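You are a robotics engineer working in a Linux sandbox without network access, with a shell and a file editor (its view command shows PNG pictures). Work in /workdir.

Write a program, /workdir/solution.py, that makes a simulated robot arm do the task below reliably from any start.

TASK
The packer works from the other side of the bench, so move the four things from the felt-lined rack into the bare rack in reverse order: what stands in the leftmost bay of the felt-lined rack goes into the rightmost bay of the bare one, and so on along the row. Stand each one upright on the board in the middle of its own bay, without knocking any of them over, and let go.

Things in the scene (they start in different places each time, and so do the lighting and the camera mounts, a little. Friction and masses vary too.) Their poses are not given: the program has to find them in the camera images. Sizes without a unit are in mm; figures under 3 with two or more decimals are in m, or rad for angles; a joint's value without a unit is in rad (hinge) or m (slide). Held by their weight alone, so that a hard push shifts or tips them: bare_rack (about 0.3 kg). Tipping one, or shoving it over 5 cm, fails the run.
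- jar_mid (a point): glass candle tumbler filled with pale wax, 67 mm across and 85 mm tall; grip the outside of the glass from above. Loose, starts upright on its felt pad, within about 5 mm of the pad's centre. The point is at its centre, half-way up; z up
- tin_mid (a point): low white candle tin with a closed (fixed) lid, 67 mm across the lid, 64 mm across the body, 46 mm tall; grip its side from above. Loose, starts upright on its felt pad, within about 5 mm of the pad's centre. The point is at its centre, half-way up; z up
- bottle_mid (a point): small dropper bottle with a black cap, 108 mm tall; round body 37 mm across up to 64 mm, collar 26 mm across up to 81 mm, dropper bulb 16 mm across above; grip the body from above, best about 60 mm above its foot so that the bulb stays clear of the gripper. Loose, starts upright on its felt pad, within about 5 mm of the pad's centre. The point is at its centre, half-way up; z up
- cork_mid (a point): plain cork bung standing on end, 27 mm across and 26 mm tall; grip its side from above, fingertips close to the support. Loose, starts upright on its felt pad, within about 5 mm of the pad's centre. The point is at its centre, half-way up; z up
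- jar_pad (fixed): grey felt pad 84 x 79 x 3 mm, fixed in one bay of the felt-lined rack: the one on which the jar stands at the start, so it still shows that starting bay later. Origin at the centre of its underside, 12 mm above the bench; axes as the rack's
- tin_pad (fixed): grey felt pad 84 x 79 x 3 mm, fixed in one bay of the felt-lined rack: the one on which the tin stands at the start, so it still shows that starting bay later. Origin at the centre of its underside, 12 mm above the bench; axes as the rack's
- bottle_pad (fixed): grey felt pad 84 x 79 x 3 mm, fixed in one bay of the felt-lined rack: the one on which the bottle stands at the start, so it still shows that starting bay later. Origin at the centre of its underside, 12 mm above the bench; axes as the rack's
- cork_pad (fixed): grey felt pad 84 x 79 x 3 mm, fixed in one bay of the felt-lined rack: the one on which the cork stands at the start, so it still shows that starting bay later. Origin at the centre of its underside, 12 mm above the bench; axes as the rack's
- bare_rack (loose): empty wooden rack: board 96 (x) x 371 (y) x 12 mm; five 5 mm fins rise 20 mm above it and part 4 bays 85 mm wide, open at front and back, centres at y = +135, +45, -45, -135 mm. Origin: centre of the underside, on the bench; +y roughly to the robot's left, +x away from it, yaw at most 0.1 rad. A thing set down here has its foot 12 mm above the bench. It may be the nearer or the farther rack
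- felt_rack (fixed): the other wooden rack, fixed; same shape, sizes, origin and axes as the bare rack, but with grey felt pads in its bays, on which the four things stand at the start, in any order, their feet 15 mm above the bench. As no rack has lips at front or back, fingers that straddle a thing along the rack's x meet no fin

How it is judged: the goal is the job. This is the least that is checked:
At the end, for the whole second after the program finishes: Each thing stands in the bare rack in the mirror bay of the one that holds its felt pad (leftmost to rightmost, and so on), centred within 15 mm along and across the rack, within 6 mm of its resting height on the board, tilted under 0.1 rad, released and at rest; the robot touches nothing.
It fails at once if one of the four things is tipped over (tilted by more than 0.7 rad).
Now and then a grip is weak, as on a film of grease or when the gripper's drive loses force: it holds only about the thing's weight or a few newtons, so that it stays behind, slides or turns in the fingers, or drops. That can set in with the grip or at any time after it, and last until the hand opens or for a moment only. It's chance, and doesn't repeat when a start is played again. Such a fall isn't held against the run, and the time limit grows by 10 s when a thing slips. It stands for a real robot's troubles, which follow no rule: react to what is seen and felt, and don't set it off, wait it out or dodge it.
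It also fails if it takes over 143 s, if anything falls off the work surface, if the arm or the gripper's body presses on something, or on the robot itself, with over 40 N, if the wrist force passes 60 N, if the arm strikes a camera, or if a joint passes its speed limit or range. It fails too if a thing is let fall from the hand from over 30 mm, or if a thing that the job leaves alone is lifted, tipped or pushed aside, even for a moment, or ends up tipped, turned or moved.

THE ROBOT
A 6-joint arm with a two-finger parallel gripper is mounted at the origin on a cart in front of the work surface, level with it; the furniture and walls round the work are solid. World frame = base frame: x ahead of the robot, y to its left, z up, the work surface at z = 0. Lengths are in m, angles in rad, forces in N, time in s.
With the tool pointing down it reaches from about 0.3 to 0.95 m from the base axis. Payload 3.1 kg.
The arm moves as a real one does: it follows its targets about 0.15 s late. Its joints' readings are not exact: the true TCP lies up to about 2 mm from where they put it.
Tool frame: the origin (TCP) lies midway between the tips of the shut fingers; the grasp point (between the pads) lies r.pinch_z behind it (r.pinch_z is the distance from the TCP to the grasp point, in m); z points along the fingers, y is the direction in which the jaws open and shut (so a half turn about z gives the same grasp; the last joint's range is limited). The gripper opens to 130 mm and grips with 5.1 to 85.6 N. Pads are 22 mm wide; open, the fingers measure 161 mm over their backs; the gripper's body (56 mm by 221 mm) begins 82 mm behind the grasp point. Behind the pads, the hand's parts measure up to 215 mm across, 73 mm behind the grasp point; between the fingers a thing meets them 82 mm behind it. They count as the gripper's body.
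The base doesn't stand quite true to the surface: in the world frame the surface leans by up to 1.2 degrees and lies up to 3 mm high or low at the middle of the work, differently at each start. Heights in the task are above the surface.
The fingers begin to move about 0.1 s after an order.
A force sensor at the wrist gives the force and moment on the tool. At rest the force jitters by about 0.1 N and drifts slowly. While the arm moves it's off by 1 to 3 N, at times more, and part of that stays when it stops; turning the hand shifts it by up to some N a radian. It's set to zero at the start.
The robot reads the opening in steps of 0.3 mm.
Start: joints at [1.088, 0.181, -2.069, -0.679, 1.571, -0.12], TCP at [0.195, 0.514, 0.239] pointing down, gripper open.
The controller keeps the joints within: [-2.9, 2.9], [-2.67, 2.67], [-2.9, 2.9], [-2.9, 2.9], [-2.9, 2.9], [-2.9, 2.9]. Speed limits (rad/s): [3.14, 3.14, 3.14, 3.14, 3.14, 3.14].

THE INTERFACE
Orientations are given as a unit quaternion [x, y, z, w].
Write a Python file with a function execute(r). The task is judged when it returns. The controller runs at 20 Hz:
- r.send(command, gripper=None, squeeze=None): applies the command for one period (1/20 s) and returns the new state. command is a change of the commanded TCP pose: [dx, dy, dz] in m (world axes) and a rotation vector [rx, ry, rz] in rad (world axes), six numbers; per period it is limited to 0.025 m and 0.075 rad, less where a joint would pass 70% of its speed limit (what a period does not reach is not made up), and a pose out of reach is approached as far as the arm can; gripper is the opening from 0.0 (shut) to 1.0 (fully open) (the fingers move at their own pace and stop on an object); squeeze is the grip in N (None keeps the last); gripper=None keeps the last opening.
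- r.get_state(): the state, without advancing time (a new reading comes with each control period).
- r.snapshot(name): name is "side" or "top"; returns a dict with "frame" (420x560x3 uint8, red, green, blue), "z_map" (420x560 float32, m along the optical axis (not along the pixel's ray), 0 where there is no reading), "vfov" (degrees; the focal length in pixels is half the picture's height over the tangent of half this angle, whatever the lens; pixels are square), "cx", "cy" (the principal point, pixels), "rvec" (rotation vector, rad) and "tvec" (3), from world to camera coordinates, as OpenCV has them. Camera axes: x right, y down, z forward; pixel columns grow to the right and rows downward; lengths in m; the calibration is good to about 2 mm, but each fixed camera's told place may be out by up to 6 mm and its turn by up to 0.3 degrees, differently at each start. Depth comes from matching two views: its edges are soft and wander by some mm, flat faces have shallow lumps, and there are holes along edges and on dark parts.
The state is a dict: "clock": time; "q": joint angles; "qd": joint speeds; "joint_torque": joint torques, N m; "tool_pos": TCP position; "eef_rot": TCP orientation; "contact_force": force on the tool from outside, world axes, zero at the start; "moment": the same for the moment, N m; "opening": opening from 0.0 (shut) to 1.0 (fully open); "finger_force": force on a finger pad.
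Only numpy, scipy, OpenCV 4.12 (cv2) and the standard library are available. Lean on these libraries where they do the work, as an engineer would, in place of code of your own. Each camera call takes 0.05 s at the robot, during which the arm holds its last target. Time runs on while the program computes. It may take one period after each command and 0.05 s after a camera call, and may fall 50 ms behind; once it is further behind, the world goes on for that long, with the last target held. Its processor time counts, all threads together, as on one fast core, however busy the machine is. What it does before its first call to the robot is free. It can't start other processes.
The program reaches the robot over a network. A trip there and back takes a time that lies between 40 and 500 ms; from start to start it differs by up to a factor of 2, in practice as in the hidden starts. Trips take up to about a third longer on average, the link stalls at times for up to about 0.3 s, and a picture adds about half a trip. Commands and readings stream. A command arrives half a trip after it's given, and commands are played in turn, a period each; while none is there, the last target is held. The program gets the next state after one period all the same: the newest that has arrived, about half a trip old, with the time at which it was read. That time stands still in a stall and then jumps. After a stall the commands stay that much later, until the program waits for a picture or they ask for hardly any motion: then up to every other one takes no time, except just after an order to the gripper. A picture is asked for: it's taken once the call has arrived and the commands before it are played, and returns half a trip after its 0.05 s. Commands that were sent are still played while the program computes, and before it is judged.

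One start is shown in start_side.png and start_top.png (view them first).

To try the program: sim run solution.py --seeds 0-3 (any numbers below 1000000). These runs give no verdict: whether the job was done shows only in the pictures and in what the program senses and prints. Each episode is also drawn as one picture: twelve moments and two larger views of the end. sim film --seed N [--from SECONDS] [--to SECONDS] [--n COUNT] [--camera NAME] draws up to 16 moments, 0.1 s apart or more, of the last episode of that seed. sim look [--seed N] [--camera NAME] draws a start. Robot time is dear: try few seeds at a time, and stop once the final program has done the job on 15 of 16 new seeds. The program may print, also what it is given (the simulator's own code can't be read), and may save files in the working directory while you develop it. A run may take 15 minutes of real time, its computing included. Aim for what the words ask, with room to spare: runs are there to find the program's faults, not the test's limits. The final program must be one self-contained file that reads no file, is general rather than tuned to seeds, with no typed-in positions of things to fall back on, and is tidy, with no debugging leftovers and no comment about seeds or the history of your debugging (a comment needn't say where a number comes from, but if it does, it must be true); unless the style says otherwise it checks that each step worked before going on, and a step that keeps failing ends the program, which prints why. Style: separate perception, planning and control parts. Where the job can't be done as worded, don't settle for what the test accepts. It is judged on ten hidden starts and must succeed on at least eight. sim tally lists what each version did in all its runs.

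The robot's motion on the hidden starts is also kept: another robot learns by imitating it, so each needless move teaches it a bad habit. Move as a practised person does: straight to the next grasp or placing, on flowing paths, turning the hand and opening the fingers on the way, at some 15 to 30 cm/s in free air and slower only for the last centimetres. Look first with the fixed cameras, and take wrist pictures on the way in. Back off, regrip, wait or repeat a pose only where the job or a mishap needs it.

View /workdir/start_side.png

View /workdir/start_top.png

```bash
cd /workdir; ls -la; sim --help; sim run --help; sim look --help; nproc; python3 -c "import matplotlib; print(1)"
```

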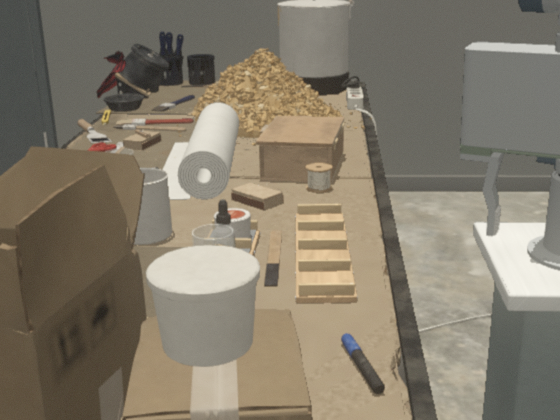

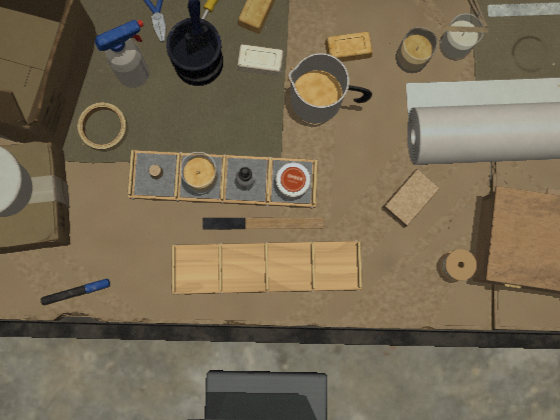

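```text
total 664
drwxr-xr-x  3 agent agent   4096 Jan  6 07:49 .
drwxr-xr-x 23 root  root    4096 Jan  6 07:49 ..
drwxr-xr-x  2 agent agent   4096 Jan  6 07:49 pics
-rw-r--r--  1 agent agent 330513 Jan  1  1970 start_side.png
-rw-r--r--  1 agent agent 333434 Jan  1  1970 start_top.png
usage: sim [-h] {run,look,film,tally} ...

positional arguments:
  {run,look,film,tally}

options:
  -h, --help            show this help message and exit
usage: sim run [-h] [--seeds SEEDS] [--film] program

positional arguments:
  program

options:
  -h, --help     show this help message and exit
  --seeds SEEDS
  --film
usage: sim look [-h] [--seed SEED] [--camera CAMERA]

options:
  -h, --help       show this help message and exit
  --seed SEED
  --camera CAMERA
4
Traceback (most recent call last):
  File "<string>", line 1, in <module>
    import matplotlib; print(1)
    ^^^^^^^^^^^^^^^^^
ModuleNotFoundError: No module named 'matplotlib'
```

```bash
cd /workdir; for s in 1 2 3 4 5 6; do sim look --seed $s --camera top; done; ls pics; sim tally
```

```text
picture: /workdir/pics/look_1.png
picture: /workdir/pics/look_2.png
picture: /workdir/pics/look_3.png
picture: /workdir/pics/look_4.png
picture: /workdir/pics/look_5.png
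picture: /workdir/pics/look_6.png
look_1.png
look_2.png
look_3.png
look_4.png
look_5.png
look_6.png
no runs yet
```

```bash
cd /workdir; python3 -c "
import cv2,numpy as np
im=[cv2.imread(f'pics/look_{s}.png') for s in range(1,7)]
print(im[0].shape)
cv2.imwrite('m.png',np.vstack([np.hstack(im[:3]),np.hstack(im[3:])]))"
```

View /workdir/m.png

```text
(420, 560, 3)
```

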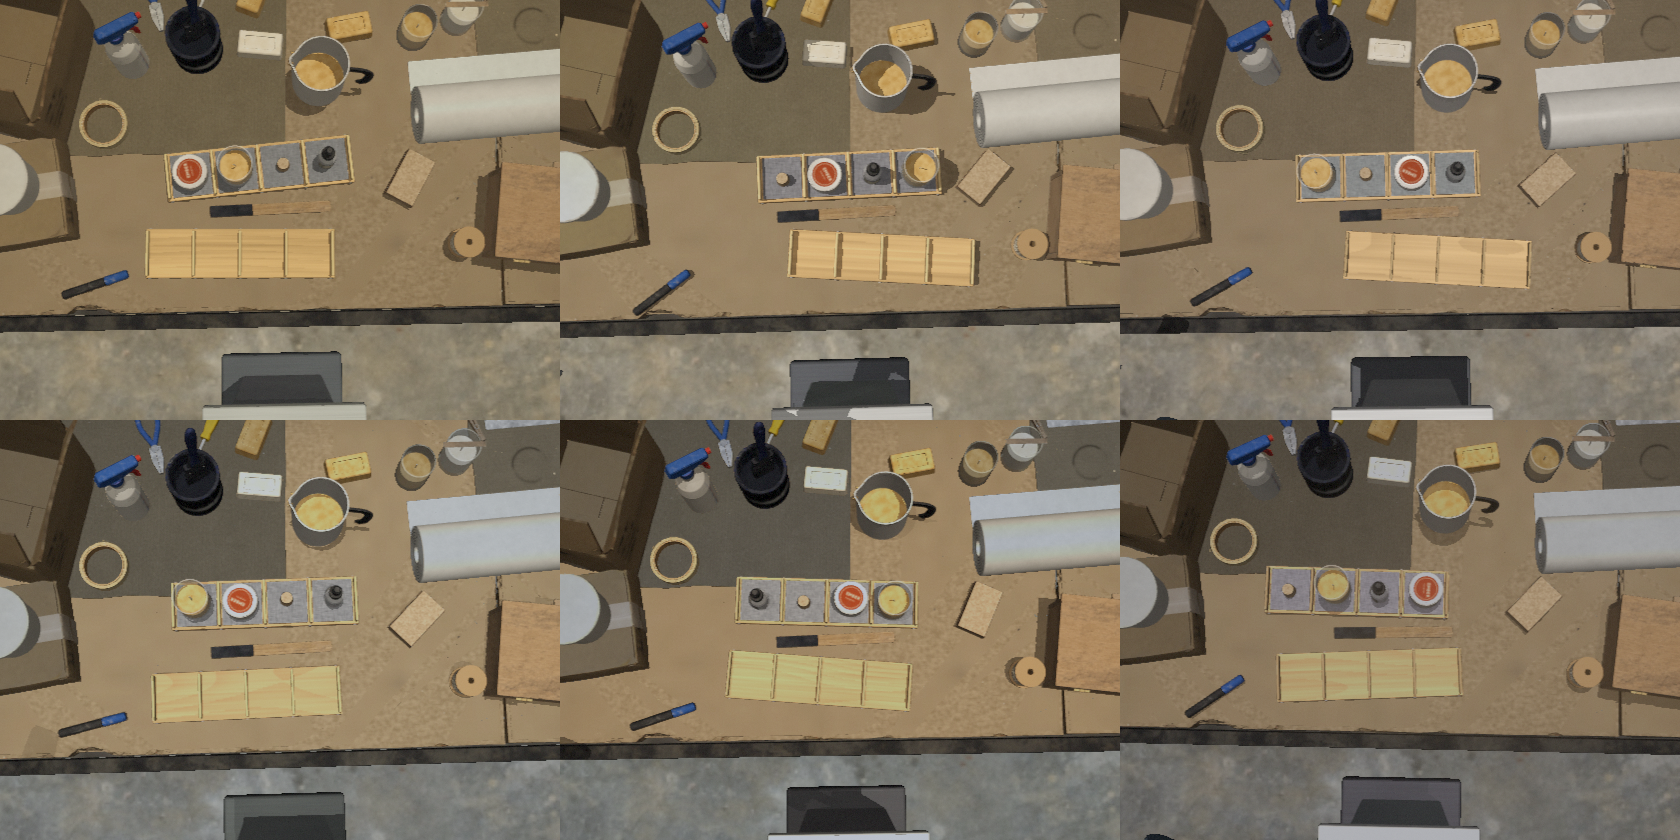

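```bash
cd /workdir; mkdir -p data; cat > cap.py <<'E'
import pickle,time,os
def execute(r):
    s=r.get_state()
    d={'s':s,'top':r.snapshot('top'),'side':r.snapshot('side'),'top2':r.snapshot('top')}
    n=len(os.listdir('/workdir/data'))
    pickle.dump(d,open(f'/workdir/data/c{time.time():.3f}.pkl','wb'))
    print(s, r.pinch_z, [a for a in dir(r) if a[0]!='_'], r.get_state()['clock'])
    for k in('top','side'): print({a:b for a,b in d[k].items() if a not in('frame','z_map')})
E
sim run cap.py --seeds 0-9; ls data pics
```

```text
seed 0: ran (1.67 s)
  peaks (forces smoothed over 0.04 s; joint_speed as a share of its limit): {'wrist_N': 0.02, 'joint_speed': 0.0}
  printed:
    {'clock': 0.0, 'q': array([ 1.08937599,  0.18484637, -2.06938132, -0.67683053,  1.57331084,
           -0.12008799]), 'qd': array([ 0.00070359, -0.00024344, -0.00083635, -0.00042166, -0.00112454,
           -0.0001198 ]), 'joint_torque': array([ -0.0247068 , -22.01874712,  18.39894451,  -4.46739432,
             0.06833785,   0.02366614]), 'tool_pos': array([0.19356105, 0.51420275, 0.23579263]), 'eef_rot': array([ 8.22651731e-01,  5.68534657e-01, -3.50608040e-03,  4.25173174e-04]), 'contact_force': array([0., 0., 0.]), 'moment': array([-4.75420733e-05, -6.68932160e-04,  4.04644020e-04]), 'finger_force': 0.0, 'opening': 0.9989415554532904} 0.0115 ['Unreachable', 'get_state', 'pinch_z', 'send', 'snapshot'] 0.35
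    {'vfov': 33.68037819685248, 'cx': 281.87901146152734, 'cy': 215.43370578928483, 'rvec': array([ 2.16336158, -2.15870635,  0.10752577]), 'tvec': array([0.02019489, 0.54865379, 1.32888162])}
    {'vfov': 31.35301165471073, 'cx': 280.491588862475, 'cy': 212.4221003366917, 'rvec': array([ 0.07286101, -2.5413368 ,  1.76169378]), 'tvec': array([0.52481912, 0.07664747, 1.31714718])}
seed 1: ran (1.69 s)
  peaks (forces smoothed over 0.04 s; joint_speed as a share of its limit): {'wrist_N': 0.02, 'joint_speed': 0.0}
  printed:
    {'clock': 0.0, 'q': array([ 1.08786102,  0.18081076, -2.06938782, -0.67670775,  1.57360948,
           -0.12002471]), 'qd': array([-0.0003873 ,  0.00020181, -0.00041054,  0.00048996,  0.0012713 ,
            0.00095718]), 'joint_torque': array([ -2.17908676, -26.07862786,  18.67403757,  -4.51152068,
             0.07689822,   0.05504416]), 'tool_pos': array([0.19426703, 0.51392741, 0.23796757]), 'eef_rot': array([ 8.23102411e-01,  5.67889626e-01, -1.84696787e-03, -6.18258151e-04]), 'contact_force': array([0., 0., 0.]), 'moment': array([0.0077533 , 0.00516857, 0.00292153]), 'finger_force': 0.0, 'opening': 0.9989415554532904} 0.0115 ['Unreachable', 'get_state', 'pinch_z', 'send', 'snapshot'] 0.375
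    {'vfov': 33.68037819685248, 'cx': 281.87901146152734, 'cy': 215.43370578928483, 'rvec': array([ 2.16937143, -2.21085121,  0.08226439]), 'tvec': array([0.01394506, 0.51536463, 1.34345556])}
    {'vfov': 31.35301165471073, 'cx': 280.491588862475, 'cy': 212.4221003366917, 'rvec': array([ 0.07305738, -2.57112867,  1.76709698]), 'tvec': array([0.5204745 , 0.07554395, 1.34131167])}
seed 2: ran (1.77 s)
  peaks (forces smoothed over 0.04 s; joint_speed as a share of its limit): {'wrist_N': 0.02, 'joint_speed': 0.0}
  printed:
    {'clock': 0.0, 'q': array([ 1.08798953,  0.18080934, -2.07346401, -0.67688665,  1.57301841,
           -0.12007365]), 'qd': array([-0.00047251, -0.00059496,  0.00063736,  0.00104644,  0.00050531,
           -0.00102575]), 'joint_torque': array([ -0.06458117, -26.67778228,  14.58221906,  -4.43053515,
             0.06553658,  -0.04257666]), 'tool_pos': array([0.19346861, 0.51224374, 0.23612658]), 'eef_rot': array([ 8.23049611e-01,  5.67958842e-01, -3.43370859e-03,  5.49753699e-04]), 'contact_force': array([0., 0., 0.]), 'moment': array([-0.00011902,  0.00112639,  0.0008494 ]), 'finger_force': 0.0, 'opening': 0.9989415554532904} 0.0115 ['Unreachable', 'get_state', 'pinch_z', 'send', 'snapshot'] 0.4583
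    {'vfov': 33.68037819685248, 'cx': 281.87901146152734, 'cy': 215.43370578928483, 'rvec': array([ 2.12368796, -2.189166  ,  0.0980135 ]), 'tvec': array([0.02523794, 0.53179881, 1.35104541])}
    {'vfov': 31.35301165471073, 'cx': 280.491588862475, 'cy': 212.4221003366917, 'rvec': array([ 0.0573534 , -2.54894594,  1.73362661]), 'tvec': array([0.55003614, 0.06372912, 1.3204085 ])}
seed 3: ran (1.72 s)
  peaks (forces smoothed over 0.04 s; joint_speed as a share of its limit): {'wrist_N': 0.02, 'joint_speed': 0.0}
  printed:
    {'clock': 0.0, 'q': array([ 1.08638879,  0.18484345, -2.06939089, -0.67683929,  1.5682    ,
           -0.12012747]), 'qd': array([-0.00055715,  0.00067656,  0.00087164,  0.00046345, -0.00042677,
           -0.00068524]), 'joint_torque': array([ 3.85255196e-01, -2.23063465e+01,  1.83304161e+01, -4.39098634e+00,
            1.42574624e-01, -8.46320322e-03]), 'tool_pos': array([0.19620161, 0.51303797, 0.23579153]), 'eef_rot': array([ 0.82348395,  0.56732848, -0.00231866,  0.0026823 ]), 'contact_force': array([0., 0., 0.]), 'moment': array([-0.00610375,  0.00095601,  0.00465304]), 'finger_force': 0.0, 'opening': 0.9989415554532904} 0.0115 ['Unreachable', 'get_state', 'pinch_z', 'send', 'snapshot'] 0.4
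    {'vfov': 33.68037819685248, 'cx': 281.87901146152734, 'cy': 215.43370578928483, 'rvec': array([ 2.14560402, -2.173431  ,  0.11124   ]), 'tvec': array([0.01532965, 0.52725369, 1.34135837])}
    {'vfov': 31.35301165471073, 'cx': 280.491588862475, 'cy': 212.4221003366917, 'rvec': array([ 0.12089709, -2.55184914,  1.7464636 ]), 'tvec': array([0.53333808, 0.07440241, 1.310949  ])}
seed 4: ran (1.65 s)
  peaks (forces smoothed over 0.04 s; joint_speed as a share of its limit): {'wrist_N': 0.02, 'joint_speed': 0.0}
  printed:
    {'clock': 0.0, 'q': array([ 1.08786454,  0.18481521, -2.06938683, -0.67682855,  1.57352392,
           -0.12006623]), 'qd': array([-0.00031363,  0.00023756,  0.00010474, -0.00068041, -0.00060716,
            0.00018168]), 'joint_torque': array([-2.07258282e+00, -2.17277158e+01,  1.85875452e+01, -4.46904186e+00,
            2.04093306e-02, -3.22551066e-02]), 'tool_pos': array([0.19429051, 0.51393125, 0.23580686]), 'eef_rot': array([ 8.23087439e-01,  5.67903507e-01, -3.54548574e-03,  3.22746016e-04]), 'contact_force': array([0., 0., 0.]), 'moment': array([ 0.00108276, -0.00202512,  0.00947655]), 'finger_force': 0.0, 'opening': 0.9989415554532904} 0.0115 ['Unreachable', 'get_state', 'pinch_z', 'send', 'snapshot'] 0.3333
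    {'vfov': 33.68037819685248, 'cx': 281.87901146152734, 'cy': 215.43370578928483, 'rvec': array([ 2.14000055, -2.21021773,  0.12006164]), 'tvec': array([0.0173938 , 0.55270168, 1.32618362])}
    {'vfov': 31.35301165471073, 'cx': 280.491588862475, 'cy': 212.4221003366917, 'rvec': array([ 0.14974157, -2.55409895,  1.78760724]), 'tvec': array([0.53951956, 0.11821696, 1.3286268 ])}
seed 5: ran (1.83 s)
  peaks (forces smoothed over 0.04 s; joint_speed as a share of its limit): {'wrist_N': 0.02, 'joint_speed': 0.0}
  printed:
    {'clock': 0.0, 'q': array([ 1.08787389,  0.1808057 , -2.06938547, -0.67679271,  1.57331783,
           -0.12008309]), 'qd': array([ 1.83714820e-05,  1.26630549e-03,  4.35843323e-07, -5.18415852e-04,
           -1.38913489e-04, -2.55250793e-04]), 'joint_torque': array([-1.91072856e+00, -2.69029987e+01,  1.83085734e+01, -4.44303820e+00,
           -7.10244370e-03,  2.75863657e-02]), 'tool_pos': array([0.19433379, 0.5139162 , 0.23798731]), 'eef_rot': array([ 8.23082245e-01,  5.67919304e-01, -1.73823333e-03, -5.10707290e-04]), 'contact_force': array([0., 0., 0.]), 'moment': array([-0.00912014, -0.00320766, -0.00077808]), 'finger_force': 0.0, 'opening': 0.9989415554532904} 0.0115 ['Unreachable', 'get_state', 'pinch_z', 'send', 'snapshot'] 0.5083
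    {'vfov': 33.68037819685248, 'cx': 281.87901146152734, 'cy': 215.43370578928483, 'rvec': array([ 2.13227516, -2.17688757,  0.11026959]), 'tvec': array([0.0165498 , 0.53750896, 1.34572776])}
    {'vfov': 31.35301165471073, 'cx': 280.491588862475, 'cy': 212.4221003366917, 'rvec': array([ 0.03740277, -2.57000225,  1.73403191]), 'tvec': array([0.52891796, 0.05098142, 1.32380985])}
seed 6: ran (1.7 s)
  peaks (forces smoothed over 0.04 s; joint_speed as a share of its limit): {'wrist_N': 0.31, 'joint_speed': 0.0}
  printed:
    {'clock': 0.0, 'q': array([ 1.08785795,  0.18484362, -2.07347558, -0.67683904,  1.57358568,
           -0.12003641]), 'qd': array([-0.00087295,  0.00340779, -0.00217772,  0.0014779 , -0.0005911 ,
            0.00035955]), 'joint_torque': array([ -2.21541685, -21.84621565,  14.66679922,  -4.33540911,
             0.05162332,   0.02648749]), 'tool_pos': array([0.19339436, 0.51224699, 0.23392007]), 'eef_rot': array([ 0.82309213,  0.56788103, -0.0053774 ,  0.00125076]), 'contact_force': array([0., 0., 0.]), 'moment': array([ 0.00112804, -0.00610335,  0.00420848]), 'finger_force': 0.0, 'opening': 0.9989415554532904} 0.0115 ['Unreachable', 'get_state', 'pinch_z', 'send', 'snapshot'] 0.375
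    {'vfov': 33.68037819685248, 'cx': 281.87901146152734, 'cy': 215.43370578928483, 'rvec': array([ 2.19806438, -2.14703857,  0.08865944]), 'tvec': array([-0.0131877 ,  0.52728203,  1.36400707])}
    {'vfov': 31.35301165471073, 'cx': 280.491588862475, 'cy': 212.4221003366917, 'rvec': array([ 0.10391552, -2.57586462,  1.74392248]), 'tvec': array([0.52726799, 0.07554402, 1.32530904])}
seed 7: ran (1.68 s)
  peaks (forces smoothed over 0.04 s; joint_speed as a share of its limit): {'wrist_N': 0.02, 'joint_speed': 0.0}
  printed:
    {'clock': 0.0, 'q': array([ 1.08641333,  0.18081108, -2.06938651, -0.67679414,  1.56938531,
           -0.12008973]), 'qd': array([-0.00048597, -0.00020785,  0.00075976, -0.00034377,  0.00103392,
           -0.0009624 ]), 'joint_torque': array([ 1.43594264e-01, -2.68304987e+01,  1.82885457e+01, -4.35363273e+00,
            1.20832316e-02, -8.20892114e-02]), 'tool_pos': array([0.1959355 , 0.5131837 , 0.23798363]), 'eef_rot': array([ 0.82349388,  0.56732322, -0.00082658,  0.00123036]), 'contact_force': array([0., 0., 0.]), 'moment': array([ 0.00719233, -0.00250694, -0.00664071]), 'finger_force': 0.0, 'opening': 0.9989415554532904} 0.0115 ['Unreachable', 'get_state', 'pinch_z', 'send', 'snapshot'] 0.35
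    {'vfov': 33.68037819685248, 'cx': 281.87901146152734, 'cy': 215.43370578928483, 'rvec': array([ 2.1577279 , -2.191267  ,  0.12098759]), 'tvec': array([-0.00709763,  0.52484278,  1.3241934 ])}
    {'vfov': 31.35301165471073, 'cx': 280.491588862475, 'cy': 212.4221003366917, 'rvec': array([ 0.11481962, -2.54910618,  1.76530908]), 'tvec': array([0.52712265, 0.09443567, 1.29273846])}
seed 8: ran (1.66 s)
  peaks (forces smoothed over 0.04 s; joint_speed as a share of its limit): {'wrist_N': 0.02, 'joint_speed': 0.0}
  printed:
    {'clock': 0.0, 'q': array([ 1.08939078,  0.18080601, -2.07348288, -0.67680307,  1.57336566,
           -0.12006562]), 'qd': array([-2.23875940e-04,  2.90260298e-04, -6.43114794e-05, -2.53150057e-04,
            3.19941938e-04,  5.80216860e-04]), 'joint_torque': array([-1.20035031e-01, -2.62920381e+01,  1.46482129e+01, -4.31805232e+00,
            2.25647489e-02, -2.07469371e-02]), 'tool_pos': array([0.19266176, 0.51252767, 0.23610418]), 'eef_rot': array([ 8.22653821e-01,  5.68531313e-01, -3.55806826e-03,  4.21638415e-04]), 'contact_force': array([0., 0., 0.]), 'moment': array([-0.00683719,  0.00239453,  0.00145192]), 'finger_force': 0.0, 'opening': 0.9989415554532904} 0.0115 ['Unreachable', 'get_state', 'pinch_z', 'send', 'snapshot'] 0.3417
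    {'vfov': 33.68037819685248, 'cx': 281.87901146152734, 'cy': 215.43370578928483, 'rvec': array([ 2.1388782 , -2.19968996,  0.13982455]), 'tvec': array([0.01326685, 0.54115788, 1.3399882 ])}
    {'vfov': 31.35301165471073, 'cx': 280.491588862475, 'cy': 212.4221003366917, 'rvec': array([ 0.07050383, -2.5512612 ,  1.76071934]), 'tvec': array([0.54813229, 0.06635037, 1.33272   ])}
seed 9: ran (1.65 s)
  peaks (forces smoothed over 0.04 s; joint_speed as a share of its limit): {'wrist_N': 0.03, 'joint_speed': 0.0}
  printed:
    {'clock': 0.0, 'q': array([ 1.08786301,  0.18080191, -2.07346537, -0.67688167,  1.57351812,
           -0.12006363]), 'qd': array([-9.42160293e-04, -5.46860356e-04, -7.22731585e-04,  4.36684024e-06,
            1.35812251e-04, -8.53955834e-04]), 'joint_torque': array([ -2.12992111, -26.00169603,  14.81631515,  -4.4934601 ,
             0.02607168,   0.07752846]), 'tool_pos': array([0.1934243 , 0.51227442, 0.23612935]), 'eef_rot': array([ 8.23088595e-01,  5.67901803e-01, -3.54950189e-03,  3.28135462e-04]), 'contact_force': array([0., 0., 0.]), 'moment': array([ 0.00147863, -0.0036641 , -0.003467  ]), 'finger_force': 0.0, 'opening': 0.9989415554532904} 0.0115 ['Unreachable', 'get_state', 'pinch_z', 'send', 'snapshot'] 0.3333
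    {'vfov': 33.68037819685248, 'cx': 281.87901146152734, 'cy': 215.43370578928483, 'rvec': array([ 2.17431064, -2.15308305,  0.10942711]), 'tvec': array([0.02019301, 0.54050183, 1.34842042])}
    {'vfov': 31.35301165471073, 'cx': 280.491588862475, 'cy': 212.4221003366917, 'rvec': array([ 0.14193922, -2.56723029,  1.76993051]), 'tvec': array([0.54796593, 0.08321432, 1.29928772])}
10 run
data:
c1799221903.380.pkl
c1799221903.397.pkl
c1799221903.671.pkl
c1799221904.208.pkl
c1799221909.585.pkl
c1799221909.822.pkl
c1799221909.887.pkl
c1799221911.449.pkl
c1799221915.499.pkl
c1799221915.509.pkl

pics:
look_1.png
look_2.png
look_3.png
look_4.png
look_5.png
look_6.png
```

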